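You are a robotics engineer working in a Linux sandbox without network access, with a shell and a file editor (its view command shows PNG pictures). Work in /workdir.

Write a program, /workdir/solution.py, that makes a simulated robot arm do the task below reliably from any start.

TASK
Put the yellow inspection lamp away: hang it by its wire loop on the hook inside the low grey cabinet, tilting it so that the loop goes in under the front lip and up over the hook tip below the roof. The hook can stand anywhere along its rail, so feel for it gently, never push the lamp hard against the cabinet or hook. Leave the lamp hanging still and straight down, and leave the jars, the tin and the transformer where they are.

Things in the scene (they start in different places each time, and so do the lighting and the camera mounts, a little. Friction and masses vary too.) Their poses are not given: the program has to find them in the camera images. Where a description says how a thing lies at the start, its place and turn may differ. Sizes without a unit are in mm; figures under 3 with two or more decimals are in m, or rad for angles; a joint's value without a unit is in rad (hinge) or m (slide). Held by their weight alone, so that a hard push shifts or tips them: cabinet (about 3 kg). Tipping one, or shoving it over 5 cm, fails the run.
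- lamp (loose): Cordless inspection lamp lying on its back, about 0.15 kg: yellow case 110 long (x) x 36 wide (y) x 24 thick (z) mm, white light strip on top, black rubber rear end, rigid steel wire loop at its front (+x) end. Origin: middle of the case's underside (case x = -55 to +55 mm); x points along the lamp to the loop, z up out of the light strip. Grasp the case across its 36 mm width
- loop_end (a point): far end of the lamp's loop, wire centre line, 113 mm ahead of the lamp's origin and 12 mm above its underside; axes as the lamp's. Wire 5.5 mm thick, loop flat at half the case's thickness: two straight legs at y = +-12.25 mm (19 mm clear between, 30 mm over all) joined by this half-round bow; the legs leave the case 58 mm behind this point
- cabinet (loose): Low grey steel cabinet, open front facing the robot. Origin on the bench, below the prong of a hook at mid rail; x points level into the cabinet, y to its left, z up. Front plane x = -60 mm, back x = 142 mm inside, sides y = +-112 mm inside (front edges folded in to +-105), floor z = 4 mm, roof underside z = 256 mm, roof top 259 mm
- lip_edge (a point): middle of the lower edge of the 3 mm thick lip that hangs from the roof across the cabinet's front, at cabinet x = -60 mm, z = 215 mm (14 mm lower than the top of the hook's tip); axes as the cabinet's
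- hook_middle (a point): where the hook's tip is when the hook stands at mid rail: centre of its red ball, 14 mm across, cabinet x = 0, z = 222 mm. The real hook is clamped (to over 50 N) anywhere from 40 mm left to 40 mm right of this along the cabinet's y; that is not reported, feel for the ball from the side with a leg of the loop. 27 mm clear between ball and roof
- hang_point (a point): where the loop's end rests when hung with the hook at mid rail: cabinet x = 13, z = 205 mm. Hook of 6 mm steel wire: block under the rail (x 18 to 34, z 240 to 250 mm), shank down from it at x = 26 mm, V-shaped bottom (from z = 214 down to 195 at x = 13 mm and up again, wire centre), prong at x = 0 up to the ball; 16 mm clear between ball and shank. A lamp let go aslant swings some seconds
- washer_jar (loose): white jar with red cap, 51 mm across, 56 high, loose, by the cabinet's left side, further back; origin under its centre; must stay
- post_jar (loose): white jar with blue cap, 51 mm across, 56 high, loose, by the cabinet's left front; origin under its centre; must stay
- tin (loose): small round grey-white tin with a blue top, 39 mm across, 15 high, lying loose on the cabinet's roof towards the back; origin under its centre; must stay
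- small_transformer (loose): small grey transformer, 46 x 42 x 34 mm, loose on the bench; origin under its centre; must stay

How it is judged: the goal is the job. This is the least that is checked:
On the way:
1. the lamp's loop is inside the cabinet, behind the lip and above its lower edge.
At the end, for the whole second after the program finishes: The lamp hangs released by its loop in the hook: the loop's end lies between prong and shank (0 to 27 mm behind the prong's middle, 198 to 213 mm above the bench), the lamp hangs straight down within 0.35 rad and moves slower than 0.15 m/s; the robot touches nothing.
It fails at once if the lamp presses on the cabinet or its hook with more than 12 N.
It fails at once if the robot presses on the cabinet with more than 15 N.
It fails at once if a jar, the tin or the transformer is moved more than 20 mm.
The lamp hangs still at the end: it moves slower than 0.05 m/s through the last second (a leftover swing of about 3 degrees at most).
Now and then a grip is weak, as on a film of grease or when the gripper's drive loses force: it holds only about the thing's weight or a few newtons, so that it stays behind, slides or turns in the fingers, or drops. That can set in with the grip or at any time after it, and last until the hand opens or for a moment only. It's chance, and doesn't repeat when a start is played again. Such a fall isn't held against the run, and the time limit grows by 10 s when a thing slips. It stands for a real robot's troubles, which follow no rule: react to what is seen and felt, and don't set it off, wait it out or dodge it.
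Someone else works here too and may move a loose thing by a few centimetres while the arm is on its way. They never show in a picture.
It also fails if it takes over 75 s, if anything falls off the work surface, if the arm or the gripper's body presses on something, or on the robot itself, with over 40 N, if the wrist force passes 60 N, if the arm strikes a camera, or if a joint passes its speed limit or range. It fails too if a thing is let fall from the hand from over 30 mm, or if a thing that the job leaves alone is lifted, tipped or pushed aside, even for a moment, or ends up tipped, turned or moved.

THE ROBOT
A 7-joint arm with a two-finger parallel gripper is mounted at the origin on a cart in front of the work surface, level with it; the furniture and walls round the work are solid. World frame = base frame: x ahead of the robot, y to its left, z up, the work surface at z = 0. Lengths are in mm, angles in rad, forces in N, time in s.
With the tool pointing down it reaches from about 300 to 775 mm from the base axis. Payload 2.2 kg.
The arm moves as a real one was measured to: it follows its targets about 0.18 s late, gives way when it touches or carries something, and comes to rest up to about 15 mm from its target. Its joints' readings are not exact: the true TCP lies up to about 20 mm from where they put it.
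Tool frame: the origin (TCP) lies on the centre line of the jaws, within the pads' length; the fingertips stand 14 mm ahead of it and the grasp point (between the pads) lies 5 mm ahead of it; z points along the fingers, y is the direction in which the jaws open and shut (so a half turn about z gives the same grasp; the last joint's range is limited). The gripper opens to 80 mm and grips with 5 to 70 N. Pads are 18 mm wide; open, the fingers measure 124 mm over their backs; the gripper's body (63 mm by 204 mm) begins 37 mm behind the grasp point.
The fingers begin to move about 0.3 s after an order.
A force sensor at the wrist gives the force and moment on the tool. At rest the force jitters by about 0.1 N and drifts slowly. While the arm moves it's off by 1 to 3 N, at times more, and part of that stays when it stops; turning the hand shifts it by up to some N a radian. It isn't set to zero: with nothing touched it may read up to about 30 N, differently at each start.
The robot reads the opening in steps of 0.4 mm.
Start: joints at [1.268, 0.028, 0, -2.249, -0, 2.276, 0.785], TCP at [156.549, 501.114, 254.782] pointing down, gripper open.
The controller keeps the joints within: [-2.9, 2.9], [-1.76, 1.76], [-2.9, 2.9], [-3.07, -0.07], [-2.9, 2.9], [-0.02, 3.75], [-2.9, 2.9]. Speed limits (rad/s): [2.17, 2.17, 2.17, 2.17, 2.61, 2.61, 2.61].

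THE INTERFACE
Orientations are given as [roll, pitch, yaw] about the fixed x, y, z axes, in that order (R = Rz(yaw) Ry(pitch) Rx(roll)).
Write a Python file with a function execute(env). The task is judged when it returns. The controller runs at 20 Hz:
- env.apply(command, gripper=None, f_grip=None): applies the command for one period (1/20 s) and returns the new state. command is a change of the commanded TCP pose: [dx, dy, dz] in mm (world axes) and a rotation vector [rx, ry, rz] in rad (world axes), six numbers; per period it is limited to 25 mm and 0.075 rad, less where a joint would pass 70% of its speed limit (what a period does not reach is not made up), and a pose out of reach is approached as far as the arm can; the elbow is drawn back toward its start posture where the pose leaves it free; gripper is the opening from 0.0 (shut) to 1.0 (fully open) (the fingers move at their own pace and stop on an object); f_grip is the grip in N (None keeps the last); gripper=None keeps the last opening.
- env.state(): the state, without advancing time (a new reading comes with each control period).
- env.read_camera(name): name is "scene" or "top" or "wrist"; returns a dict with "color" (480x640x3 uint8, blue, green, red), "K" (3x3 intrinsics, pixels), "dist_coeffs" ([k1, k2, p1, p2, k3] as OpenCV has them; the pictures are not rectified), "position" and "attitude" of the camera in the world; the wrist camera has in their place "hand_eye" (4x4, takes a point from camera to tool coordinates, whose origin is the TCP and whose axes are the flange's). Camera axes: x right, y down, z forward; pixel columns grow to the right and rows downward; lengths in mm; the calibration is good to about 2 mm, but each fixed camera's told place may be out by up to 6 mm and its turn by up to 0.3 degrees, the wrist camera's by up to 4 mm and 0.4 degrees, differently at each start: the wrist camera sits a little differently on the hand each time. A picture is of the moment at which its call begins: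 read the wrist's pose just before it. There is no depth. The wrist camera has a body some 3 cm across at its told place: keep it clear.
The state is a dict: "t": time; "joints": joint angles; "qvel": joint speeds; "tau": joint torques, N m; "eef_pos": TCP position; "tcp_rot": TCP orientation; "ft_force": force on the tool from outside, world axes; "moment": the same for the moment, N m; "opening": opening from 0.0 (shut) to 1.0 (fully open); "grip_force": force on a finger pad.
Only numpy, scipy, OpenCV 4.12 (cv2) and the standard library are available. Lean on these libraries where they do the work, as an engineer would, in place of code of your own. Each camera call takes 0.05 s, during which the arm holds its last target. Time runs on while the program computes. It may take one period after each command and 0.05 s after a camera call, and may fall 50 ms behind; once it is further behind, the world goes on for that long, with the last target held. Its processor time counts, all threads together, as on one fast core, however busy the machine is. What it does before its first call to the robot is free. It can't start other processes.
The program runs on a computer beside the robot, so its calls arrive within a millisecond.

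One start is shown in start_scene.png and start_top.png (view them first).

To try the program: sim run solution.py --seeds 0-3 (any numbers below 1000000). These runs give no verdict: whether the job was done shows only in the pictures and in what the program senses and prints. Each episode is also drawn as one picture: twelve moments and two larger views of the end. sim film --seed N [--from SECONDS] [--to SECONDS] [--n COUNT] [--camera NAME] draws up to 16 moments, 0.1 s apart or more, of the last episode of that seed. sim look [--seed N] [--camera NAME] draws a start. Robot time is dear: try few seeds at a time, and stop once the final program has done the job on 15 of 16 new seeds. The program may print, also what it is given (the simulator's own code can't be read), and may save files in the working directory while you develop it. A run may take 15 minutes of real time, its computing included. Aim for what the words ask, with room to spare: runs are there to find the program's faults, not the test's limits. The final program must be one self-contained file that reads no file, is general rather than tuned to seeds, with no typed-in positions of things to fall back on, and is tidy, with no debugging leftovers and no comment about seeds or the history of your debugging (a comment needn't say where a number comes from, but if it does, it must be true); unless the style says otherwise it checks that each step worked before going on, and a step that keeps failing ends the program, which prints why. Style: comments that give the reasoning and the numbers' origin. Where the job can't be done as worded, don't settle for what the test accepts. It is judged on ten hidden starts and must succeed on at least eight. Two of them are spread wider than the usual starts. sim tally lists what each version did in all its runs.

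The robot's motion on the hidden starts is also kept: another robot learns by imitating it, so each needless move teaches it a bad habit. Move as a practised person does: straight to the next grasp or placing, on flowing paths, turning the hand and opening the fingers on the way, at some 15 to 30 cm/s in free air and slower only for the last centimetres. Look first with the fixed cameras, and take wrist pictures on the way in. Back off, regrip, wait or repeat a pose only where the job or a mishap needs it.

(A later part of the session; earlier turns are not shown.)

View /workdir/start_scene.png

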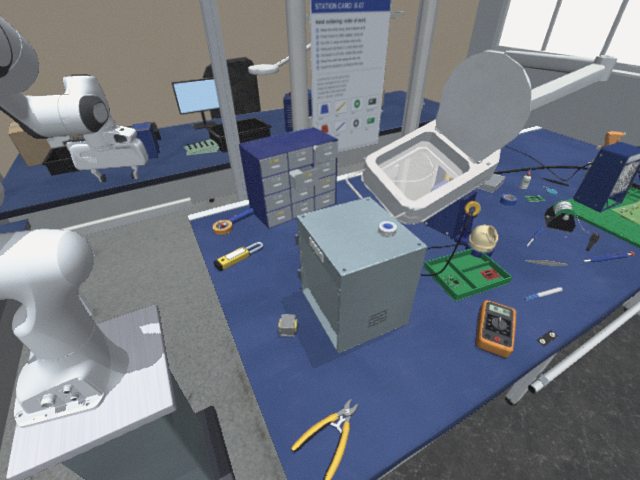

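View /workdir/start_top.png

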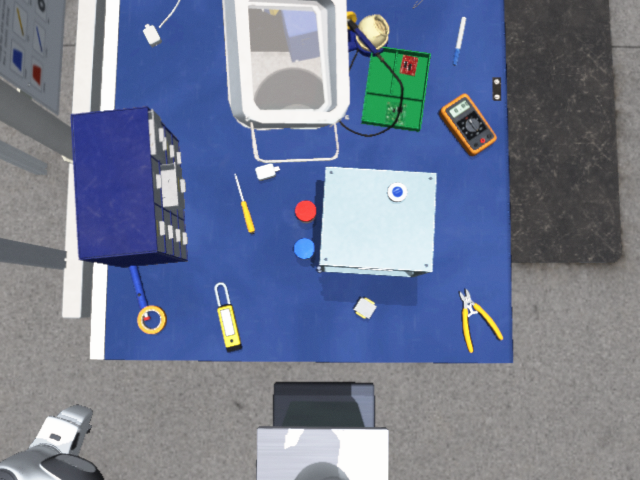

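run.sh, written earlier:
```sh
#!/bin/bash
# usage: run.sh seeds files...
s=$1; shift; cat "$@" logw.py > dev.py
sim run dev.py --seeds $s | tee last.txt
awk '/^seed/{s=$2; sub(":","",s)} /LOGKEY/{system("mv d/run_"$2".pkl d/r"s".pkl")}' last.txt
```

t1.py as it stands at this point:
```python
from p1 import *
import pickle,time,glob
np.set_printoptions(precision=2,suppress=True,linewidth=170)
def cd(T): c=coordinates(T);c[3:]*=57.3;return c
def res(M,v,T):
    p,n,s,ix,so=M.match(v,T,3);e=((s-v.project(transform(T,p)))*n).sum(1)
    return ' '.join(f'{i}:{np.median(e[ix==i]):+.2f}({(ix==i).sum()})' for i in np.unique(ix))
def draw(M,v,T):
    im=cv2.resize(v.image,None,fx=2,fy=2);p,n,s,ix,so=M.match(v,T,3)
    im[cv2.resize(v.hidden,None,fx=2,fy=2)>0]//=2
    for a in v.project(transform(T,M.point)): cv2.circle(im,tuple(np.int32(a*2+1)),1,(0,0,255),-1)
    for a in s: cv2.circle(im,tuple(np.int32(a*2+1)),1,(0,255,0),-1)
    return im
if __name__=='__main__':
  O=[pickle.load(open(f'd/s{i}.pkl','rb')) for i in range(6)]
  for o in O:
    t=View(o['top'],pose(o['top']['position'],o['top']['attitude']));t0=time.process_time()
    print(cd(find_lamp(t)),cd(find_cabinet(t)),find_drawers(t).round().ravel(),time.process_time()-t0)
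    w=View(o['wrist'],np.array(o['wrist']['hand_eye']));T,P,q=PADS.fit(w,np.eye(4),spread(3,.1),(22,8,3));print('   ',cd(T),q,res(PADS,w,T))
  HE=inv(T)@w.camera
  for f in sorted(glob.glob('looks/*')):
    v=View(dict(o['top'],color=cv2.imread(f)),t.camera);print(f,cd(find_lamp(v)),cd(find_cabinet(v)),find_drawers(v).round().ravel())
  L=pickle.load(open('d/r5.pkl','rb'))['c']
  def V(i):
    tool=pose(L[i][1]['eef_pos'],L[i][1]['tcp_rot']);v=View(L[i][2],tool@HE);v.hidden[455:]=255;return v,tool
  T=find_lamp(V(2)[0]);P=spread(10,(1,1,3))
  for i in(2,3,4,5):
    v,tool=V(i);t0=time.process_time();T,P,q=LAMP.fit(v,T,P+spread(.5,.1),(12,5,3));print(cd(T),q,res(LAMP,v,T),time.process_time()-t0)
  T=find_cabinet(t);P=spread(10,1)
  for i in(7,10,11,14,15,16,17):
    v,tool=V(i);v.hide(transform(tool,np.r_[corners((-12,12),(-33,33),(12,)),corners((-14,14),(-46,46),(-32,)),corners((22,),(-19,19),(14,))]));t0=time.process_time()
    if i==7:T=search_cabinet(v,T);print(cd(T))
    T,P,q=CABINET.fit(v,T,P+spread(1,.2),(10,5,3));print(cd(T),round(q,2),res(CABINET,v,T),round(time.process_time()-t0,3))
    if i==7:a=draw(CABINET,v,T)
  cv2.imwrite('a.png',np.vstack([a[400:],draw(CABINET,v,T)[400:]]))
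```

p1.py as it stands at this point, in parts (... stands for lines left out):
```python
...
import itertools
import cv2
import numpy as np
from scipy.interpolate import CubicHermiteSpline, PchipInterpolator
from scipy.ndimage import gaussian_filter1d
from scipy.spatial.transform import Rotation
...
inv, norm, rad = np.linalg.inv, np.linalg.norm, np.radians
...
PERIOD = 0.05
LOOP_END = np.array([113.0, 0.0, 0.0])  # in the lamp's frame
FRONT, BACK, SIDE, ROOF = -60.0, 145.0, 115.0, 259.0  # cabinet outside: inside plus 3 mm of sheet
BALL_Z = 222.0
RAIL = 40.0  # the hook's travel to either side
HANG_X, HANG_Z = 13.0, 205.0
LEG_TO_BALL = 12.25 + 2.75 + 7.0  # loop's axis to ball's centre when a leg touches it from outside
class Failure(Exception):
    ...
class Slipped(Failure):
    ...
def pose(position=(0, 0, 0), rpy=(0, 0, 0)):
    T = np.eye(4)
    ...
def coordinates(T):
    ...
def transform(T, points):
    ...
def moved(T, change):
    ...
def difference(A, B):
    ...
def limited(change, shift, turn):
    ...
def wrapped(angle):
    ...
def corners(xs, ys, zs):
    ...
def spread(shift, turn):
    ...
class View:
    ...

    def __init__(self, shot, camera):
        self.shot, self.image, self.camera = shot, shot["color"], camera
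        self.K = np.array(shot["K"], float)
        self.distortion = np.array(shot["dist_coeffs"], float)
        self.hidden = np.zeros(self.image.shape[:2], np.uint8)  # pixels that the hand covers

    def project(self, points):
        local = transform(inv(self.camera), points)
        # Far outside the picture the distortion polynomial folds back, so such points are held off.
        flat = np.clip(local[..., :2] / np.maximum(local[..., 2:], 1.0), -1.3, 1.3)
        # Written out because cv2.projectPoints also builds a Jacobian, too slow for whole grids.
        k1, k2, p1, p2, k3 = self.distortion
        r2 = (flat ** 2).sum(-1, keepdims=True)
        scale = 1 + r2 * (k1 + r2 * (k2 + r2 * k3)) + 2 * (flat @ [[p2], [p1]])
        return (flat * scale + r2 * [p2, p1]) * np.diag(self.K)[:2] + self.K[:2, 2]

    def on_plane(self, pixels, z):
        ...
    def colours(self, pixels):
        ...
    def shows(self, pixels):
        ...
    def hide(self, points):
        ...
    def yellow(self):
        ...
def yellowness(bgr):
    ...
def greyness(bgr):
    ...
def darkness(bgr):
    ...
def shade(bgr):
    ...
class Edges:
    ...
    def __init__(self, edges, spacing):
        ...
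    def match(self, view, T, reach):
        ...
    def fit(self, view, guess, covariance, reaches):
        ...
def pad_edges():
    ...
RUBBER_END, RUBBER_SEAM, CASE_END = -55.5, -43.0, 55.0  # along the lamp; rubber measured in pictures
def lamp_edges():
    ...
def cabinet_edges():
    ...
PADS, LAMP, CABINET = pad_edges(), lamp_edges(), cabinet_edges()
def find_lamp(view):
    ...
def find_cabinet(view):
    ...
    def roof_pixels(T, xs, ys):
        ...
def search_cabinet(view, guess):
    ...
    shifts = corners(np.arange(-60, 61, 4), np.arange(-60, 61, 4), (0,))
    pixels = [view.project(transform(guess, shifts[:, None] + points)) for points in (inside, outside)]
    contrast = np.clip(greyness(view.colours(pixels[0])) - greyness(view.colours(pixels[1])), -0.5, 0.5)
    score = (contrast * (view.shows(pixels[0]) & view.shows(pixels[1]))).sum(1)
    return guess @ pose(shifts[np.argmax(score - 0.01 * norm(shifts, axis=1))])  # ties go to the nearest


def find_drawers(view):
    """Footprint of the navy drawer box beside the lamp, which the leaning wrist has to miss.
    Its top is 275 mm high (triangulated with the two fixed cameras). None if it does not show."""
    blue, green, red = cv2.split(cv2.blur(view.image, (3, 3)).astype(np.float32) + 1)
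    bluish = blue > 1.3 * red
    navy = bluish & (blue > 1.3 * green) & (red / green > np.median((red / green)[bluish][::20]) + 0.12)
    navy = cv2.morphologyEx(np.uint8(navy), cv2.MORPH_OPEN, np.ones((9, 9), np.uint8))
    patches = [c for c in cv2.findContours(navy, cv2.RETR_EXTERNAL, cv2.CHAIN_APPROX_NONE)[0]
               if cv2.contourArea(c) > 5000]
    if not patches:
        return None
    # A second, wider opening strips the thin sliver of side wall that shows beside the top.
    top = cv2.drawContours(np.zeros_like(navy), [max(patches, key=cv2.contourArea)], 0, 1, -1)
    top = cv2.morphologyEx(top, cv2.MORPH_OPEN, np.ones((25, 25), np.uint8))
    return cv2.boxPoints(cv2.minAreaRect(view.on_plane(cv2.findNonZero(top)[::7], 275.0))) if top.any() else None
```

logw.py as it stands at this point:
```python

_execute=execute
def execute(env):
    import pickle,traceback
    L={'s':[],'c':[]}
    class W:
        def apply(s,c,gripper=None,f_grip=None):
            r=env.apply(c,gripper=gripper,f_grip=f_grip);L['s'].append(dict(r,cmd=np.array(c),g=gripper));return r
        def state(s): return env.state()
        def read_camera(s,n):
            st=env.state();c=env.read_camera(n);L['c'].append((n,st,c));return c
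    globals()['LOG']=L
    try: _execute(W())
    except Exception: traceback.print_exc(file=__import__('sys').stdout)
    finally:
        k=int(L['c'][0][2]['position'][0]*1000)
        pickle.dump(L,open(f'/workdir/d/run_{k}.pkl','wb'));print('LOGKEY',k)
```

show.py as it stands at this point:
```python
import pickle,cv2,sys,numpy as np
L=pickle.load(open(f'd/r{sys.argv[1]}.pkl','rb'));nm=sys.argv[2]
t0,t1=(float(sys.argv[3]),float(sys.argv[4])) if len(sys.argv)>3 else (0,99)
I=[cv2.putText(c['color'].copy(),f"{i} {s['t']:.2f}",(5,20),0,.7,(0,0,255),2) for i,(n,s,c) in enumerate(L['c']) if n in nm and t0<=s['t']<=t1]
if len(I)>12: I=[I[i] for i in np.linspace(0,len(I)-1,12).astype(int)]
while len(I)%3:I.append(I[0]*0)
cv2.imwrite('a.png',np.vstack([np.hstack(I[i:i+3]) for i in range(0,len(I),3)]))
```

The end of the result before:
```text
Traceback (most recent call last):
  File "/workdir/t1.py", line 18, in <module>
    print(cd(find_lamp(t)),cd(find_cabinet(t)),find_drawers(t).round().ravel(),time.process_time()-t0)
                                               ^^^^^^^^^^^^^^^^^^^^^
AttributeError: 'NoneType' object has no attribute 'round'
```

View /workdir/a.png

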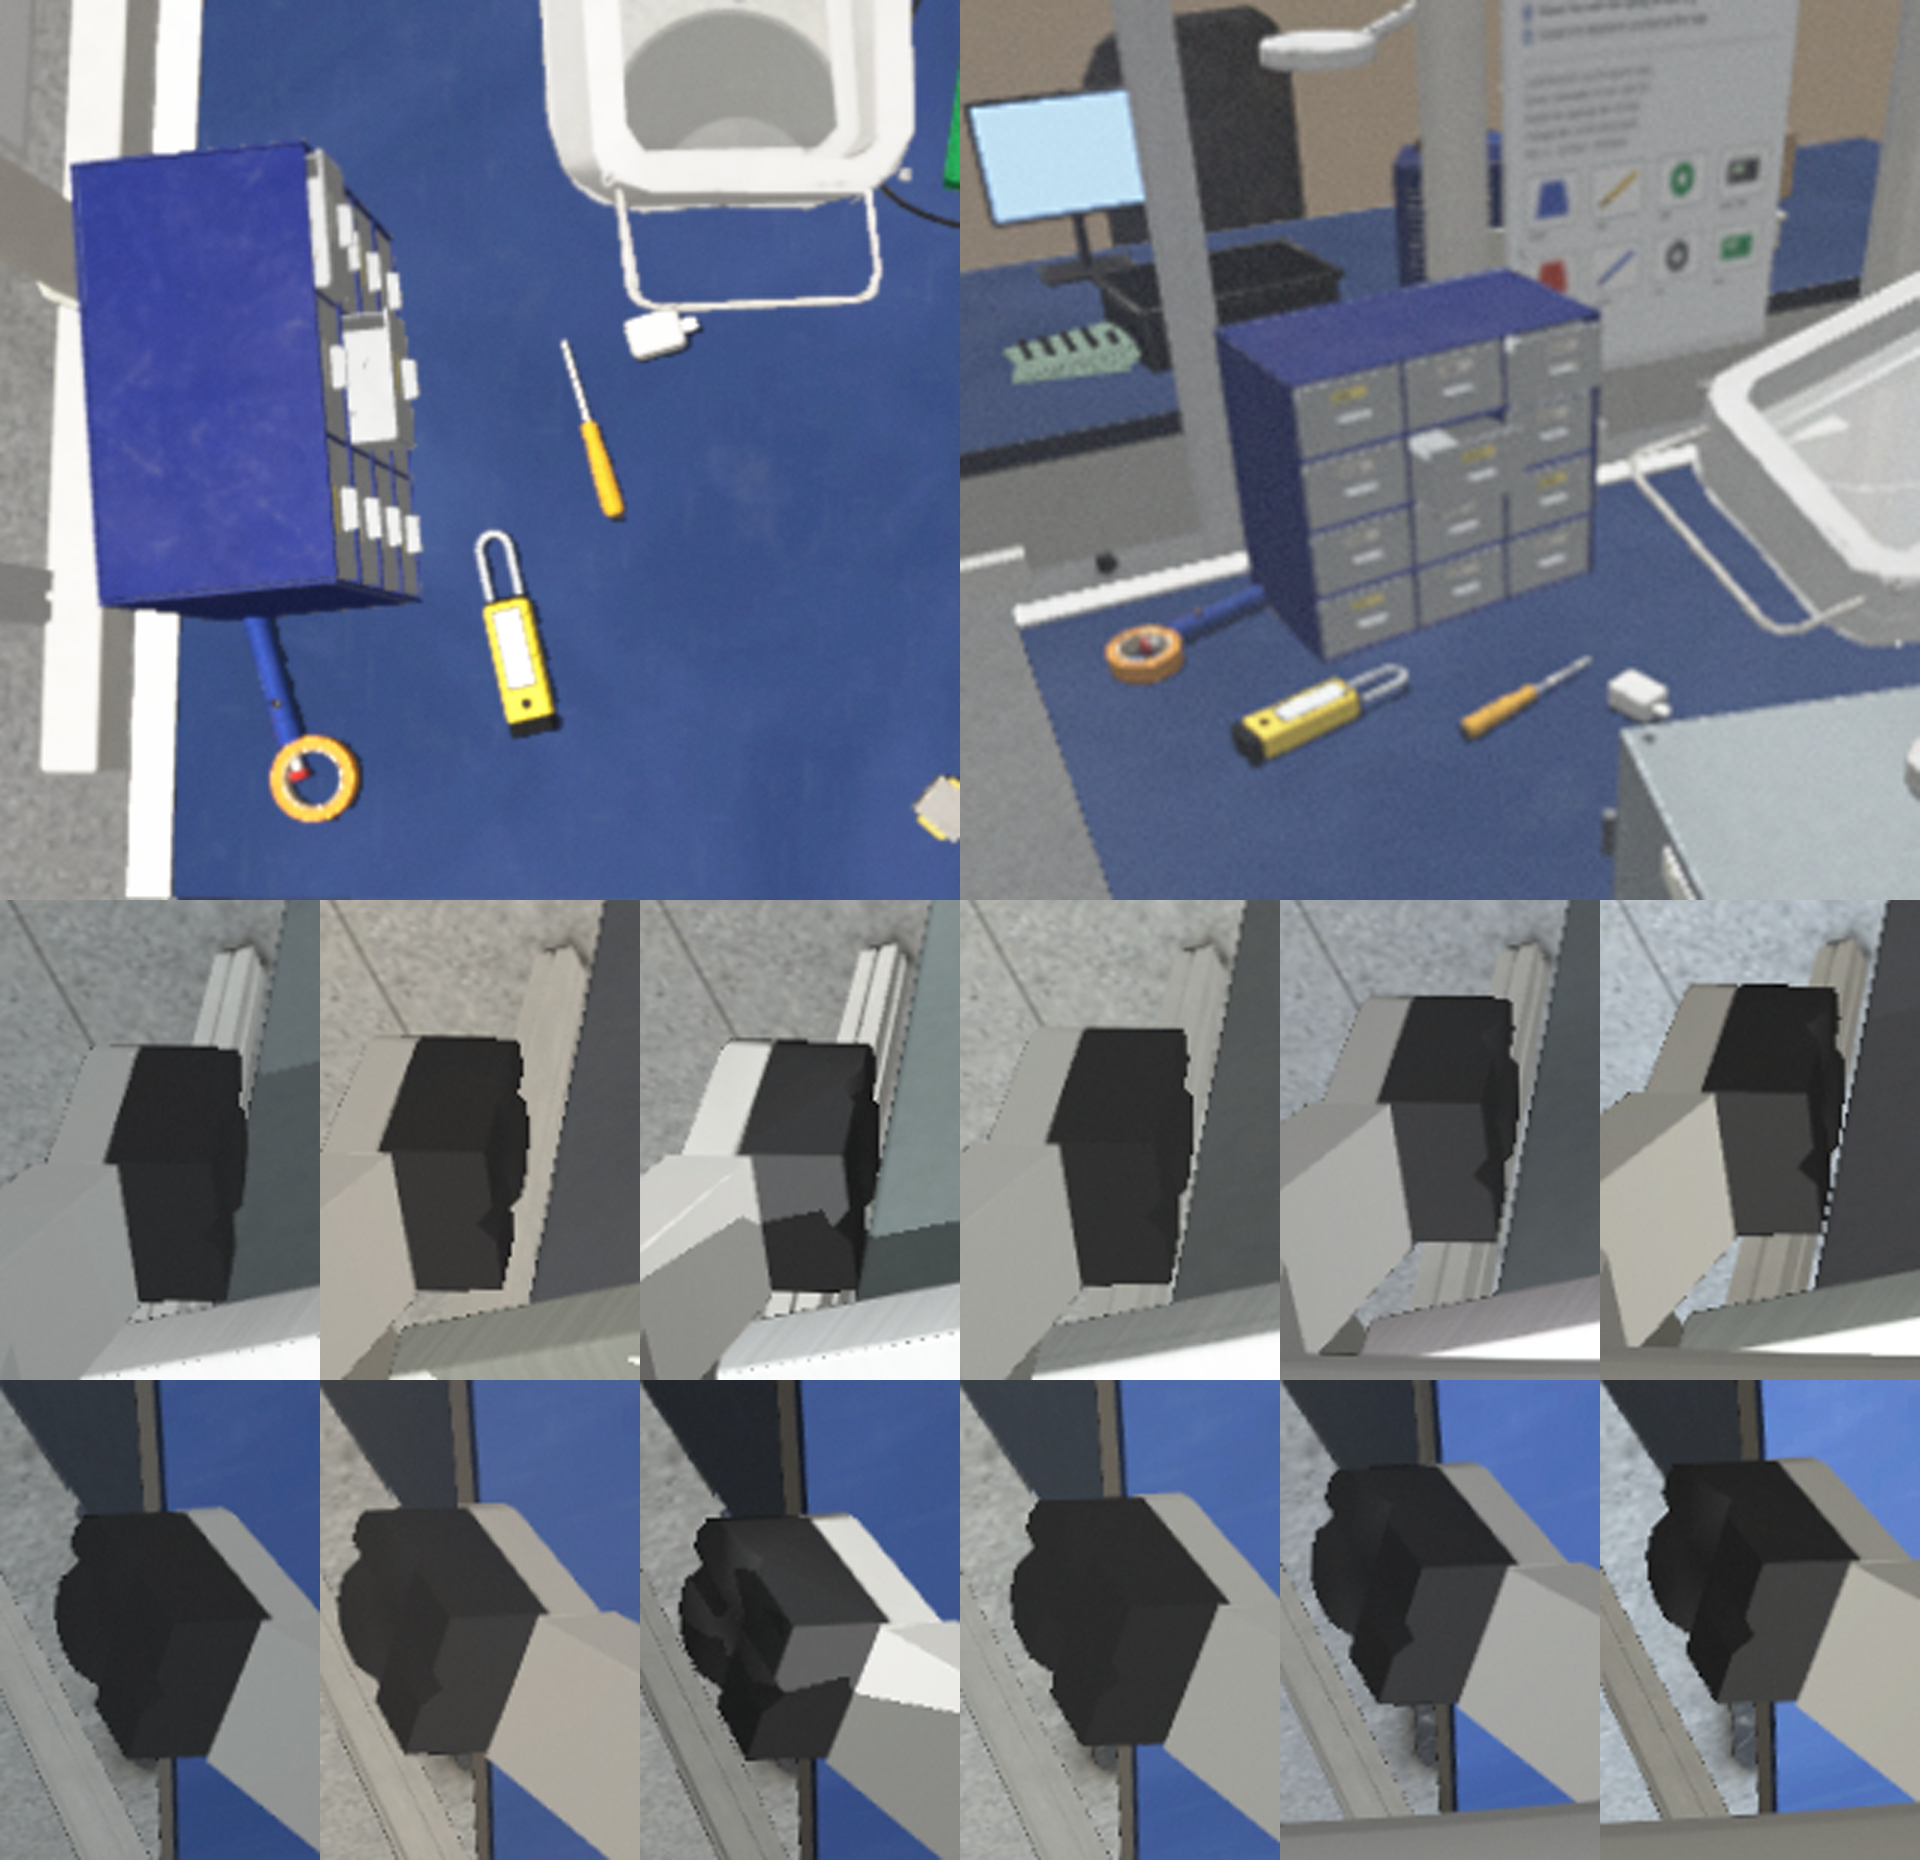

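```bash
cd /workdir; sed -i 's/find_drawers(\(.\)).round().ravel()/fd(\1)/; s/^def cd/def fd(v): r=find_drawers(v);return None if r is None else r.round().ravel()\ndef cd/' t1.py; python3 - <<'E'
import pickle,numpy as np
for i in range(6):
    im=pickle.load(open(f'd/s{i}.pkl','rb'))['top']['color'];print(im[160:220,100:140].mean((0,1)).round(),im[160:220,100:140].std((0,1)).round(),im[240:300,270:300].mean((0,1)).round())
E
OMP_NUM_THREADS=1 python3 t1.py
```

```text
[158.  76.  65.] [3. 4. 5.] [137.  84.  63.]
[135.  68.  60.] [2. 4. 5.] [117.  74.  56.]
[156.  73.  62.] [3. 4. 5.] [126.  98.  85.]
[152.  71.  62.] [3. 4. 5.] [139.  84.  62.]
[140.  63.  53.] [2. 4. 4.] [151.  91.  66.]
[145.  62.  52.] [2. 4. 4.] [153. 126. 111.]
[506.43 253.01  12.     0.     0.    13.13] [ 601.08 -288.02    0.      0.      0.    -14.  ] None 0.038902329999999985
    [-0.72  1.24 -1.5   0.05 -0.   -0.05] 0.9861111111111112 0:-0.16(11) 1:+0.09(14) 2:-0.25(6) 3:+0.40(5) 4:-0.02(11) 5:-0.01(14) 6:+0.64(6) 7:-0.73(5)
[487.29 275.28  12.     0.     0.    -3.46] [652.91 -88.25   0.     0.     0.     4.5 ] None 0.031197339999999962
    [-0.18 -2.82 -1.09  0.02 -0.   -0.02] 0.9444444444444444 0:-0.09(11) 1:+0.06(14) 2:+0.01(6) 3:+0.35(5) 4:+0.04(11) 5:+0.01(14) 6:+0.22(2) 7:-0.22(5)
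[489.34 138.85  12.     0.     0.   -14.44] [ 647.73 -171.41    0.      0.      0.    -12.5 ] None 0.029333429999999994
    [-1.77  0.22 -0.28 -0.05  0.    0.05] 0.9166666666666666 0:+0.25(11) 1:-0.13(14) 2:+0.43(6) 3:-0.56(5) 4:-0.45(11) 5:+0.19(14) 6:-1.29(1) 7:+0.12(4)
[429.7  265.15  12.     0.     0.     8.4 ] [ 653.87 -166.65    0.      0.      0.     -2.5 ] None 0.030271240000000033
    [ 1.62  0.01 -1.8   0.02 -0.   -0.03] 1.0 0:-0.00(11) 1:+0.05(14) 2:-0.22(6) 3:-0.14(5) 4:+0.01(11) 5:+0.03(14) 6:-0.01(6) 7:-0.47(5)
[433.36 245.51  12.     0.     0.    42.01] [ 603.89 -300.38    0.      0.      0.    -13.  ] None 0.030420270000000027
    [ 1.75 -0.11  2.85  0.04 -0.   -0.04] 0.9861111111111112 0:-0.06(11) 1:+0.04(14) 2:-0.19(6) 3:+0.24(5) 4:+0.06(11) 5:-0.05(14) 6:+0.97(6) 7:-0.28(4)
[523.12 123.96  12.     0.     0.   -21.92] [ 597.01 -293.3     0.      0.      0.     -8.5 ] None 0.03021918999999995
    [ 3.59  0.73  1.68 -0.04  0.    0.04] 0.9722222222222222 0:+0.03(11) 1:-0.04(14) 2:+0.86(6) 3:-0.30(5) 4:-0.17(11) 5:+0.11(14) 6:-0.29(6) 7:-0.11(3)
looks/look_1.png [474.05 143.92  12.     0.     0.    14.17] [ 587.43 -271.35    0.      0.      0.     -9.5 ] None
looks/look_10.png [472.67 141.57  12.     0.     0.   -21.66] [ 609.56 -298.67    0.      0.      0.    -14.  ] None
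looks/look_11.png [407.25 315.62  12.     0.     0.   -21.87] [ 554.54 -140.93    0.      0.      0.     -8.5 ] None
looks/look_12.png [417.56 279.17  12.     0.     0.    23.37] [ 582.48 -321.81    0.      0.      0.     -7.  ] None
looks/look_13.png [471.83 226.44  12.     0.     0.    -3.17] [ 584.9  -198.25    0.      0.      0.    -13.  ] None
looks/look_14.png [485.34 266.3   12.     0.     0.   -22.99] [ 545.59 -116.57    0.      0.      0.    -13.  ] None
looks/look_15.png [454.31 156.12  12.     0.     0.     6.51] [ 594.25 -291.41    0.      0.      0.     -4.  ] None
looks/look_16.png [432.02 136.53  12.     0.     0.    31.96] [ 540.42 -163.88    0.      0.      0.    -15.  ] None
looks/look_17.png [523.25 267.02  12.     0.     0.   -25.67] [ 618.88 -280.72    0.      0.      0.     -3.5 ] None
looks/look_18.png [549.29 124.76  12.     0.     0.    10.2 ] [ 672.5  -127.11    0.      0.      0.    -15.  ] None
looks/look_19.png [457.33 234.8   12.     0.     0.    30.52] [ 589.64 -207.67    0.      0.      0.     -5.5 ] None
looks/look_2.png [466.86 253.75  12.     0.     0.    36.94] [ 656.04 -186.08    0.      0.      0.    -10.5 ] None
looks/look_20.png [481.62 328.1   12.     0.     0.   -37.49] [ 563.84 -300.88    0.      0.      0.     -9.5 ] None
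looks/look_3.png [456.27 190.76  12.     0.     0.   -20.48] [ 554.85 -276.57    0.      0.      0.      2.  ] None
looks/look_4.png [571.41 147.71  12.     0.     0.   -45.85] [ 653.5 -253.5    0.     0.     0.     0. ] None
looks/look_5.png [390.18 200.13  12.     0.     0.    -0.64] [ 615.14 -206.71    0.      0.      0.    -11.  ] None
looks/look_6.png [381.41 208.68  12.     0.     0.    52.44] [ 492.94 -155.46    0.      0.      0.    -15.5 ] None
looks/look_7.png [501.   125.34  12.     0.     0.    25.81] [ 524.7  -162.38    0.      0.      0.    -13.5 ] None
looks/look_8.png [489.   106.72  12.     0.     0.    25.68] [ 621.62 -318.76    0.      0.      0.     -9.  ] None
looks/look_9.png [500.37 288.76  12.     0.     0.    -7.09] [ 655.31 -133.97    0.      0.      0.      3.5 ] None
[536.26 116.12  18.81  -0.05   0.2  -21.03] 1.0 0:+0.01(60) 5:+0.01(60) 6:-0.00(17) 7:+0.23(17) 8:-0.23(17) 0.007722210000000063
[535.61 117.81  18.43  -0.06  -0.36 -21.06] 1.0 0:-0.09(39) 3:+0.13(17) 5:+0.04(32) 8:+0.11(17) 0.006537840000000017
[535.48 118.46  17.8   -0.18  -0.53 -21.09] 1.0 0:-0.22(17) 3:-0.02(17) 5:-0.15(11) 8:+0.08(17) 0.006428210000000156
[535.47 117.94  17.32  -0.23  -0.52 -21.04] 0.873015873015873 0:-1.53(13) 3:-0.04(17) 5:-0.56(11) 8:+0.02(17) 0.00603144000000011
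[ 616.2  -300.21    0.      0.      0.     -8.5 ]
[ 607.68 -296.27   11.54   -0.29   -1.04   -8.23] 0.89 0:-0.02(44) 1:-0.09(22) 2:+0.07(35) 3:-0.01(19) 4:-0.81(7) 5:+0.07(29) 6:+0.00(7) 7:+0.09(7) 0.014
[ 606.3  -294.12    6.16   -0.01   -1.18   -8.2 ] 0.91 0:+0.21(32) 2:-0.69(24) 4:-0.38(7) 5:+0.28(14) 0.006
[ 606.3  -294.12    6.16   -0.01   -1.18   -8.2 ] 0.0  0.002
[ 605.34 -293.94    4.57    0.06   -1.24   -8.18] 0.96 0:+0.07(28) 2:-0.23(8) 4:-0.13(6) 5:+0.71(7) 0.006
[ 604.83 -295.57    4.17    0.09   -1.26   -8.16] 1.0 0:+0.09(10) 2:+0.66(3) 4:+0.30(5) 5:+0.48(4) 0.005
[ 605.57 -295.38    3.86    0.12   -1.26   -8.1 ] 0.96 0:-0.01(29) 2:-0.08(5) 4:-0.28(6) 5:+0.51(5) 0.006
[ 609.12 -293.88    3.51   -0.05   -1.21   -8.11] 0.49 0:+0.08(14) 2:+0.21(14) 4:-0.18(7) 5:-0.80(11) 0.006
```

```bash
cd /workdir; python3 - <<'E'
s=open('p1.py').read()
s=s[:s.index('def find_drawers')]+'''def find_drawers(view):
    """The navy drawer box beside the lamp, which the leaning wrist has to miss, as a list of none
    or one (pose, lower corner, upper corner)."""
    height = 278.0  # triangulated with the two fixed cameras
    blue, green, red = cv2.split(cv2.blur(view.image, (3, 3)).astype(np.float32))
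    # blue * red / green^2 hardly depends on the light: about 1.8 on the box and 1.2 on the mat.
    navy = np.uint8((blue > 1.3 * green) & (blue * red > 1.48 * green ** 2))
    navy = cv2.morphologyEx(navy, cv2.MORPH_CLOSE, np.ones((3, 3), np.uint8))
    navy = cv2.morphologyEx(navy, cv2.MORPH_OPEN, np.ones((25, 25), np.uint8))  # leaves only its top
    patches = cv2.findContours(navy, cv2.RETR_EXTERNAL, cv2.CHAIN_APPROX_SIMPLE)[0]
    if not patches:
        return []
    centre, (a, b), angle = cv2.minAreaRect(view.on_plane(max(patches, key=cv2.contourArea), height))
    return [(pose((*centre, 0), (0, 0, rad(angle))), (-a / 2, -b / 2, 0), (a / 2, b / 2, height))]
'''
open('p1.py','w').write(s)
E
sed -i 's/^def fd.*/def fd(v): r=find_drawers(v);return r and transform(r[0][0],corners(*list(zip(*r[0][1:]))[:2],(0,)))[:,:2].round().ravel()/' t1.py; OMP_NUM_THREADS=1 python3 t1.py | grep -v '^   ' | head -26 | cut -c95-200
cat > p2.py <<'E'


# ---------------------------------------------------------------- the arm

class Arm:
    """Steers the measured pose to a goal and keeps the force sensor zeroed."""

    LAG = 0.76  # share of a command still outstanding one period later: makes the told 0.18 s
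    GAIN = 0.25  # share of the remaining error (friction, load, joint limits) corrected per period
    TURN_SPEED = 1.1  # rad/s, below the 1.5 that a command may ask

    def __init__(self, env):
        self.env, self.state = env, env.state()
        self.goal = self.tool
        self.outstanding = np.zeros(6)
        self.tip = np.zeros(3)  # the point of the tool frame whose place matters most
        self.readings = [self.wrench]
        self.zero = self.wrench

    @property
    def tool(self):
        return pose(self.state["eef_pos"], self.state["tcp_rot"])

    @property
    def wrench(self):
        return np.r_[self.state["ft_force"], self.state["moment"]]

    @property
    def load(self):
        return self.wrench - self.zero

    @property
    def opening(self):
        return 80 * self.state["opening"]

    @property
    def time(self):
        return self.state["t"]

    def tare(self):
        self.zero = np.mean(self.readings, axis=0)

    def error(self, tool):
        return np.r_[transform(self.goal, self.tip) - transform(tool, self.tip), difference(self.goal, tool)[3:]]

    def step(self, goal=None, **fingers):
        """One period. The correction acts on where the arm will be once it has carried out the
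        commands already given, so that the lag does not make it overshoot."""
        goal = self.goal if goal is None else goal
        before, then = self.tool, self.time
        self.state = self.env.state()
        self.outstanding *= self.LAG ** ((self.time - then) / PERIOD)  # time spent on pictures
        correction = self.GAIN * self.error(moved(self.tool, self.outstanding))
        command = limited(difference(goal, self.goal) + limited(correction, 5, 0.03), 25, 0.075)
        self.state, self.goal = self.env.apply(command, **fingers), goal
        self.outstanding = (self.outstanding + command) * self.LAG
        self.readings = self.readings[-3:] + [self.wrench]
        # Turning the hand shifts the sensor's zero (measured: some N and 1.5 N m per radian), so the
        # zero may follow the reading by a little more than that.
        turn = norm(difference(self.tool, before)[3:])
        self.zero = self.zero + np.clip(self.load, *np.outer((-turn, turn), [6, 6, 6, 3, 3, 3]))

    def halt(self):
        """Stay where the arm is, which takes back the commands not yet carried out."""
        self.step(self.tool)

    def follow(self, frames, waypoints, watch=None, tolerance=None):
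        """Move smoothly through waypoints ([x, y, z, roll, pitch, yaw], speed up to it in mm/s).
        frames() gives (base, offset), and the tool goes to base @ waypoint @ offset; either may be
        revised by pictures on the way. watch(progress) is called every period with the number of
        waypoints passed, as a fraction, and halts the move by returning True. With a tolerance,
        the move ends only when the arm is that near. Returns whether it ran to its end."""
        def place(point):
            base, offset = frames()
            return base @ pose(point[:3], point[3:]) @ offset

        base, offset = frames()
        points = np.array([coordinates(inv(base) @ self.goal @ inv(offset))] + [w[0] for w in waypoints])
        # Turn the way round that joint 7 can go: it turns against the hand's yaw and with its bearing.
        first = place(points[1])
        bearing = wrapped(np.arctan2(first[1, 3], first[0, 3]) - np.arctan2(self.goal[1, 3], self.goal[0, 3]))
        joint = self.state["joints"][6] + bearing - (points[1, 5] - points[0, 5])
        points[0, 5] += wrapped(joint + 1.0) - 1.0 - joint  # the elbow makes up 1 rad past the lower limit

        legs = np.diff(points, axis=0)
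        spans = np.maximum(norm(legs[:, :3], axis=1) / [w[1] for w in waypoints],
                           norm(legs[:, 3:], axis=1) / self.TURN_SPEED) + 0.01
        for end in (0, -1):  # time to gather speed and to lose it
            spans[end] += min(0.25, 0.3 * spans[end])
        times = np.r_[0, np.cumsum(spans)]
        slopes = PchipInterpolator(times, points).derivative()(times)  # never overshoots a waypoint
        slopes[[0, -1]] = 0
        path = CubicHermiteSpline(times, points, slopes)

        clock, deadline = 0.0, self.time + 1.5 * times[-1] + 4
        while self.time < deadline:
            # A revised estimate is blended in rather than jumped to.
            behind = difference(self.goal, place(path(min(clock, times[-1]))))
            behind -= limited(0.3 * behind, 5, 0.03)
            # The path waits for an arm that a joint limit holds back, and makes up for pictures.
            error = self.error(moved(self.tool, self.outstanding))
            pace = np.clip(2 - max(norm(error[:3]) / 10, norm(error[3:]) / 0.06), 0.05, 1)
            clock += pace * min(self.env.state()["t"] - self.time + PERIOD, 2 * PERIOD)
            self.step(moved(place(path(min(clock, times[-1]))), behind))
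            if watch and watch(np.interp(clock, times, range(len(times)))):
                self.halt()
                return False
            if clock >= times[-1]:
                remaining = norm(self.error(self.tool)[:3]) + norm(behind[:3])
                if tolerance is None or remaining < tolerance + 2 * (clock - times[-1]):
                    return True
        raise Failure("the arm cannot follow its path")

    def set_fingers(self, opening, force=None):
        """Order the fingers and wait until they have moved and stopped."""
        self.step(gripper=opening / 80, f_grip=force)
        start = self.time
        while self.time < start + 2:
            before = self.opening
            self.step()
            if self.time > start + 0.45 and abs(self.opening - before) < 0.2:  # they start 0.3 s late
                break


class Landmark:
    """A thing on the bench, placed in the frame that the joint readings give. Those are out by up
    to 20 mm and a degree or two, but alike for nearby postures, so a place seen by the wrist camera
    is right for the hand. It is trusted less the further the joints have moved since."""

    def __init__(self, edges, T):
        self.edges, self.joints = edges, None
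        self.reset(T)

    def reset(self, T):
        self.T, self.covariance, self.seen = T, spread(12, (0.8, 0.8, 3)), False

    def update(self, view, joints, reaches=(10, 5, 3)):
        travel = norm(joints - self.joints) if self.seen else 0
        covariance = self.covariance + spread(0.5 + 5 * travel, 0.05 + 0.3 * travel)
        T, covariance, support = self.edges.fit(view, self.T, covariance, reaches)
        if support > 0.55:
            self.T, self.covariance, self.joints, self.seen = T, covariance, joints, True
        return support > 0.55


# ---------------------------------------------------------------- the job

# The grasp: 13 mm from the rear end keeps the whole 18 mm pad on the case. At a lean of 34 degrees
# and 3 mm above the lamp's middle, both the gripper's body over the case and the fingertips over
# the bench keep a few mm.
GRASP_X, GRASP_Z, LEAN = -42.0, 3.5, rad(34)
GRIP_FORCE = 60.0  # the lamp's weight acts 45 mm ahead of the pads and must not turn it
OPEN = 64.0  # 14 mm to each side of the case, yet narrow enough to miss things lying beside it

# The lamp's tilt above level. Under the lip a flat tilt keeps the wrist within reach of a near
# cabinet. At 44 degrees there are 14 mm to spare between loop over ball and case under lip. At 53
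# the gripper's body is still about 10 mm outside the cabinet; steeper means less swing.
TILT_ENTRY, TILT_HOOK, TILT_RELEASE = rad(38), rad(44), rad(53)

# Balls (x, y, z, radius) in the tool frame that enclose fingers, body, camera and wrist.
HAND = np.array([(0, y, -5, 18) for y in (-38, 38)] + [(0, y, -62, 33) for y in (-73, -36, 0, 36, 73)]
                + [(85, -21, -80, 16), (0, 55, -125, 34), (0, 0, -125, 48), (0, 0, -190, 50), (0, 0, -255, 55)])


def grasp(x=GRASP_X, lean=LEAN):
    """The tool's pose in the lamp's frame; the grasp point lies 5 mm ahead of the TCP."""
    return pose((x, 0, GRASP_Z), (0, lean, 0)) @ pose(rpy=(np.pi, 0, np.pi)) @ pose((0, 0, -5))


def clearance(tool, balls, boxes):
    gaps = []
    for T, low, high in boxes:
        centres = transform(inv(T) @ tool, balls[:, :3])
        gaps.append(norm(centres - np.clip(centres, low, high), axis=1) - balls[:, 3])
    return np.min(gaps)


def by_ball(along, above):
    """Cabinet x, z of a point given from the ball's centre, along the tilted lamp and across it."""
    c, s = np.cos(TILT_HOOK), np.sin(TILT_HOOK)
    return along * c - above * s, BALL_Z + along * s + above * c


class Job:
    def __init__(self, env):
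        self.env = env
        top = self.fixed_view("top")
        self.hand_eye = self.calibrate()
        lamp = find_lamp(top)
        if lamp is None:
            raise Failure("the top camera does not show the lamp")
        self.lamp, self.cabinet = Landmark(LAMP, lamp), Landmark(CABINET, find_cabinet(top))
        self.drawers = find_drawers(top)
        self.arm = Arm(env)
        self.held = self.grasped = None  # the lamp's pose in the tool frame, now and at the grasp
        self.hook_y = None
        self.last_look = self.cabinet_time = -np.inf

    # ------------------------------------------------------------ looking and feeling

    def fixed_view(self, name):
        shot = self.env.read_camera(name)
        return View(shot, pose(shot["position"], shot["attitude"]))

    def calibrate(self):
        """The wrist camera's told place is out by up to 4 mm; the open pads show by how much."""
        shot = self.env.read_camera("wrist")
        view = View(shot, np.array(shot["hand_eye"], float))
        shift, _, support = PADS.fit(view, np.eye(4), spread(3, 0.1), (22, 8, 3))
        return inv(shift) @ view.camera if support > 0.6 else view.camera

    def wrist_view(self):
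        """Returns the view, and the tool's pose and the joints at that moment."""
        state = self.env.state()
        tool = pose(state["eef_pos"], state["tcp_rot"])
        view = View(self.env.read_camera("wrist"), tool @ self.hand_eye)
        body_row = view.project(transform(tool, [(22, 25, -32)]))[0, 1]  # the gripper body's edge
        view.hidden[int(body_row):] = 255
        self.last_look = state["t"]
        return view, tool, np.array(state["joints"])

    def look_due(self, interval):
        return self.arm.time - self.last_look > interval - 0.01

    def look_at_lamp(self, whole):
        """Update the lying lamp; with `whole`, search the entire picture if it is not where expected."""
        view, _, joints = self.wrist_view()
        found = find_lamp(view) if whole else None
        if found is not None and (not self.lamp.seen or norm(found[:2, 3] - self.lamp.T[:2, 3]) > 8):
            self.lamp.reset(found)
        return self.lamp.update(view, joints, (14, 5, 3))

    def look_while_holding(self):
        """Check the lamp's seat in the fingers, and update the cabinet if it is in the picture."""
        view, tool, joints = self.wrist_view()
        # The pads fix the lamp's roll and yaw; it can only slide in their plane and pitch.
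        held, _, support = LAMP.fit(view.relative_to(tool), self.held, spread((2, 0.5, 2), (0.05, 1, 0.05)), (10, 3))
        change = difference(held @ grasp(), self.grasped @ grasp())
        DBG('held', support, change[:3], np.degrees(change[3:]))
        if support < 0.5 or norm(change[:3]) > 3 or norm(change[3:]) > rad(3):
            raise Slipped("the lamp has moved in the fingers")
        self.held = held

        view.hide(transform(tool, np.r_[corners((-12, 12), (-33, 33), (12,)), corners((-14, 14), (-46, 46), (-32,)),
                                        transform(held, corners((RUBBER_END - 2,), (-20, 20), (-12, 12)))]))
        sill = transform(self.cabinet.T, [corners((FRONT + 15,), np.linspace(-SIDE, SIDE, 20), (0,))])
        if view.shows(view.project(sill)).mean() < 0.35:
            return
        if not (self.cabinet.seen and self.cabinet.update(view, joints)):
            again = Landmark(CABINET, search_cabinet(view, self.cabinet.T))
            if not again.update(view, joints, (14, 8, 5, 3)):
                DBG('cab lost')
                return
            DBG('cab search')
            self.cabinet = again
        self.cabinet_time = self.last_look
        DBG('cab', CD(self.cabinet.T), np.sqrt(np.diag(self.cabinet.covariance))[:3])

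    def mind_lamp(self, interval=0.5):
        if self.arm.opening < 30:
            raise Slipped("the lamp has left the fingers")
        if self.look_due(interval):
            self.look_while_holding()

    def loop_force(self):
        """Force on the loop in the lamp's axes. Across the lamp it comes from the moment, which over
        this 150 mm lever is some three times as steady as the force reading."""
        axes = (self.arm.tool @ self.held)[:3, :3]
        force, moment = self.arm.load[:3] @ axes, self.arm.load[3:] @ axes
        lever = norm(self.arm.tip) / 1000
        return np.array([force[0], moment[2] / lever, -moment[1] / lever])

    def pressing(self, limit):
        """Whether the loop feels more than the limit, or the whole hand 3 N more (its noise)."""
        return norm(self.loop_force()[1:]) > limit or norm(self.arm.load[:3]) > limit + 3

    def loop_position(self):
        return transform(inv(self.cabinet.T) @ self.arm.tool, self.arm.tip)

    def loop_frames(self):
        """For Arm.follow: waypoints are poses of the loop's end in the cabinet's frame."""
        self.arm.tip = transform(self.held, LOOP_END)
        return self.cabinet.T, inv(self.held @ pose(LOOP_END))

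    def loop_at(self, xz, y, tilt=TILT_HOOK, upright=False):
        """Waypoint of the loop's end. Where the cabinet is turned far from the arm's bearing, joint 7
        would reach its limit; a few degrees of sideways lean hand that turn to joint 5 (the factors
        come from a kinematic model of the arm)."""
        x, side, _, _, _, yaw = coordinates(self.cabinet.T @ pose((-105, -RAIL, 0)))
        roll = 0 if upright else 0.4 * np.clip(np.arctan2(side, x) - yaw + 0.35, -0.45, 0)
        return coordinates(pose((xz[0], y, xz[1]), (roll, 0, 0)) @ pose(rpy=(0, -tilt, 0)))

    def obstacles(self):
        return [(self.cabinet.T, (FRONT, -SIDE, 0), (BACK, SIDE + 8, ROOF))] + self.drawers  # 8: hinges

    # ------------------------------------------------------------ the steps

    def pick_up(self):
        arm, turn = self.arm, 0
        offset = grasp()

        def watch(progress):
            if progress < 2:
                arm.tare()
            if 0.85 < progress < 2.7 and self.look_due(0.25):
                ok = self.look_at_lamp(whole=progress < 1.8)
                DBG('lamp', progress, ok, CD(self.lamp.T))
            return norm(arm.load[:3]) > 8

        arm.step(gripper=OPEN / 80)
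        arm.follow(lambda: (self.lamp.T @ pose((GRASP_X, 0, 0)), pose((-GRASP_X, 0, 0)) @ offset),
                   [((25, 0, 125, 0, rad(-22), turn), 260), ((12, 0, 35, 0, rad(-4), turn), 150),
                    ((0, 0, 0, 0, 0, turn), 70)], watch, 1.0)
        arm.set_fingers(0, GRIP_FORCE)
        view, tool, joints = self.wrist_view()
        self.lamp.update(view, joints)
        x, y, z, _, pitch, _ = coordinates(offset @ inv(tool) @ self.lamp.T @ pose((GRASP_X, 0, 0)))
        guess = inv(offset) @ pose((x, 0, z), (0, pitch, 0)) @ pose((-GRASP_X, 0, 0))
        self.held, _, support = LAMP.fit(view.relative_to(tool), guess, spread((2, 1, 2), (0.05, 0.05, 0.05)), (10, 3))
        self.grasped = self.held
        DBG('grasp', arm.opening, support, CD(offset @ guess), CD(offset @ self.held), arm.load)

    def bring_inside(self):
        arm = self.arm
        frames = self.loop_frames()
        start = coordinates(inv(frames[0]) @ arm.goal @ inv(frames[1]))
        start_y = RAIL + LEG_TO_BALL + 6
        waypoints = [(start + (-10, 0, 75, 0, rad(-8), 0), 170),
                     (self.loop_at((-85, 250), 170, rad(42)), 250),
                     (self.loop_at((-72, 200), start_y + 5, TILT_ENTRY), 160),
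                     (self.loop_at((-45, 200), start_y, rad(41)), 90),
                     (self.loop_at(by_ball(17, -1), start_y), 70)]

        def watch(progress):
            if progress < 2.6:
                arm.tare()
            self.mind_lamp(0.3)
            return self.pressing(3)

        if not arm.follow(self.loop_frames, waypoints, watch, 1.5):
            raise Failure("the lamp met something on its way into the cabinet")

    def feel_for_hook(self):
        arm = self.arm
        arm.tare()
        start, end = self.loop_position()[1], LEG_TO_BALL - RAIL - 10
        touch = []

        def watch(_):
            force = self.loop_force()
            TR('feel', self)
            if force[1] > 0.8:
                touch.append(self.loop_position()[1])
                return True
            self.mind_lamp(0.8)
            return self.pressing(3)

        arm.follow(self.loop_frames, [(self.loop_at(by_ball(17, -1), y), 20) for y in (start - 4, end + 4, end)], watch)
        if not touch:
            raise Failure("the loop did not find the hook along its rail")
        self.hook_y = touch[0] - LEG_TO_BALL
        DBG('hook', self.hook_y)

    def hook_frames(self):
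        base, offset = self.loop_frames()
        return base @ pose((0, self.hook_y, 0)), offset

    def hook_on(self):
        arm = self.arm
        waypoints = [(self.loop_at(by_ball(11, 5), LEG_TO_BALL + 3), 45),
                     (self.loop_at(by_ball(4, 15), LEG_TO_BALL - 4), 45),
                     (self.loop_at(by_ball(10, 14), 0), 45),
                     (self.loop_at(by_ball(15, 7), 0), 20),
                     (self.loop_at(by_ball(16, -2), 0), 20),
                     (self.loop_at((14.5, 220), 0), 25),
                     (self.loop_at((HANG_X, HANG_Z + 6), 0, TILT_RELEASE, upright=True), 10)]

        def watch(progress):
            TR('over %.1f' % progress, self)
            side = self.loop_force()[1]
            if progress > 3:
                self.hook_y += 0.25 * (side - np.clip(side, -0.5, 0.5))
            self.mind_lamp()
            return progress > 1 and self.pressing(4)

        if not arm.follow(self.hook_frames, waypoints, watch):
            raise Failure("the loop caught on its way over the ball")

        def landed(_):
            TR('seat', self)
            return self.loop_force()[2] > 1.0 or self.pressing(3)

        free = arm.follow(self.hook_frames, [(self.loop_at((HANG_X, HANG_Z - 8), 0, TILT_RELEASE, upright=True), 10)], landed, 1)
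        DBG('seat', free, self.loop_position())
        if free:
            raise Failure("nothing carries the loop where the hook should be")

    def let_go(self):
        arm = self.arm
        arm.set_fingers(OPEN)
        arm.tip = np.zeros(3)
        offset = inv(self.cabinet.T) @ arm.goal
        arm.follow(lambda: (self.cabinet.T, offset), [((-35, 0, 80, 0, 0, 0), 150)])

    def await_rest(self):
        places = []
        while self.arm.time < 45:
            self.arm.step()
            view = self.wrist_view()[0].relative_to(self.cabinet.T)
            region = np.zeros_like(view.hidden)
            cv2.fillConvexPoly(region, cv2.convexHull(np.int32(view.project(corners((FRONT, 110), self.hook_y + np.array([-45, 45]), (40, 150))))), 255)
            mask = view.yellow() & region & ~view.hidden
            columns = np.flatnonzero(mask.any(0))
            if len(columns):
                seam = (columns.mean(), np.median(mask[:, columns].argmax(0)))
                places.append(view.on_plane(seam, 49)[0])
            if len(places) % 8 == 0 and places:
                DBG('swing', np.mean(places[-8:], 0), np.ptp(places[-8:], axis=0) / 2)
                if np.ptp(places[-8:], axis=0).max() < 2: break


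def execute(env):
    try:
        job = Job(env)
        job.pick_up()
        job.bring_inside()
        job.feel_for_hook()
        job.hook_on()
        job.let_go()
        job.await_rest()
    except Failure as failure:
        print("Stopped:", failure)
E
python3 - <<'E'
s=open('/workdir/p1.py').read()
s=s.replace('''    def project(self, points):''','''    def relative_to(self, T):
        """The same picture with coordinates in the frame T."""
        view = View(self.shot, inv(T) @ self.camera)
        view.hidden = self.hidden
        return view

    def project(self, points):''')
open('/workdir/p1.py','w').write(s)
s=open('/workdir/logw.py').read()
s=s.replace("globals()['LOG']=L","globals()['LOG']=L;globals()['ENV']=env;L['tr']=[];L['dbg']=[]")
s+='''
np.set_printoptions(precision=2,suppress=True,linewidth=170)
def CD(T): c=coordinates(T);c[3:]*=57.3;return c
def DBG(*a): LOG['dbg'].append((ENV.state()['t'],*a))
def TR(n,j): LOG['dbg'].append((j.arm.time,'TR',n,j.loop_position(),j.loop_force(),j.arm.error(j.arm.tool)[:3]))
'''
open('/workdir/logw.py','w').write(s)
E
cat > dbg.py <<'E'
import pickle,sys,numpy as np
np.set_printoptions(precision=2,suppress=True,linewidth=170)
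for r in pickle.load(open(f'd/r{sys.argv[1]}.pkl','rb'))['dbg']: print(*[round(float(a),2) if isinstance(a,float) else a for a in r])
E
./run.sh 2 p1.py p2.py; python3 dbg.py 2
```

```text
[543. 335. 526. 496. 865. 367. 849. 528.] 0.04543503000000004
341. 519. 501. 855. 374. 839. 534.] 0.029446489999999992
[540. 335. 522. 497. 866. 370. 849. 532.] 0.030887300000000062
[537. 327. 519. 489. 860. 364. 842. 525.] 0.030745310000000026
[534. 333. 519. 496. 854. 365. 839. 527.] 0.030774100000000026
[534. 331. 518. 494. 859. 364. 842. 527.] 0.030661129999999925
   0.     -9.5 ] [558. 337. 546. 500. 886. 363. 873. 525.]
    0.    -14.  ] [555. 335. 539. 499. 872. 366. 857. 530.]
    0.     -8.5 ] [548. 325. 533. 486. 873. 355. 858. 516.]
    0.     -7.  ] [550. 335. 530. 500. 883. 376. 863. 541.]
    0.    -13.  ] [538. 322. 523. 480. 862. 353. 847. 511.]
    0.    -13.  ] [534. 335. 517. 495. 857. 371. 840. 531.]
    0.     -4.  ] [537. 350. 519. 512. 865. 386. 847. 548.]
    0.    -15.  ] [538. 347. 528. 508. 858. 367. 848. 528.]
    0.     -3.5 ] [532. 327. 519. 488. 853. 354. 839. 515.]
    0.    -15.  ] [558. 351. 547. 513. 888. 374. 877. 536.]
    0.     -5.5 ] [555. 327. 540. 492. 884. 357. 869. 523.]
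   0.    -10.5 ] [550. 360. 529. 530. 888. 401. 867. 572.]
    0.     -9.5 ] [556. 343. 542. 507. 885. 371. 872. 535.]
   0.      2.  ] [528. 339. 509. 503. 857. 378. 838. 542.]
.     0. ] [548. 318. 536. 478. 875. 342. 862. 503.]
   0.    -11.  ] [539. 350. 518. 511. 865. 391. 845. 552.]
   0.    -15.5 ] [525. 335. 512. 500. 857. 360. 844. 525.]
   0.    -13.5 ] [552. 340. 542. 502. 877. 360. 867. 522.]
   0.     -9.  ] [552. 332. 533. 493. 881. 370. 862. 531.]
   0.      3.5 ] [516. 339. 498. 502. 849. 375. 831. 538.]
seed 2: ran (8.95 s)
  peaks (forces smoothed over 0.04 s; joint_speed as a share of its limit): {'wrist_N': 16.98, 'joint_speed': 0.67}; upsets: ['lamp was moved 19 mm at 2.0 s']
  printed:
    Stopped: the lamp has moved in the fingers
    LOGKEY 473599
seed 2 drawn, picture: /workdir/pics/film_8_2.png
1 run
2.1 lamp 0.86 True [516.02 127.09  19.88   0.23  -0.85 -13.7 ]
2.35 lamp 0.98 True [515.13 125.33  19.27   0.4   -1.21 -13.6 ]
2.6 lamp 1.33 True [513.88 124.44  19.31   0.24  -1.12 -13.61]
2.85 lamp 1.74 True [528.63 120.06  18.92   0.03   0.04 166.33]
3.1 lamp 2.13 True [528.09 119.9   17.12   0.1    0.18 166.36]
3.35 lamp 2.48 True [524.66 120.41  17.31  -0.03   0.23 166.42]
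7.35 grasp 43.14 0.0 [-16.69   0.     5.46  -0.    -0.11   0.  ] [-16.69   0.     5.46  -0.    -0.11   0.  ] [ 2.05 -0.37  2.73 -0.06 -0.54  0.31]
7.65 held 0.0 [0. 0. 0.] [0. 0. 0.]
```

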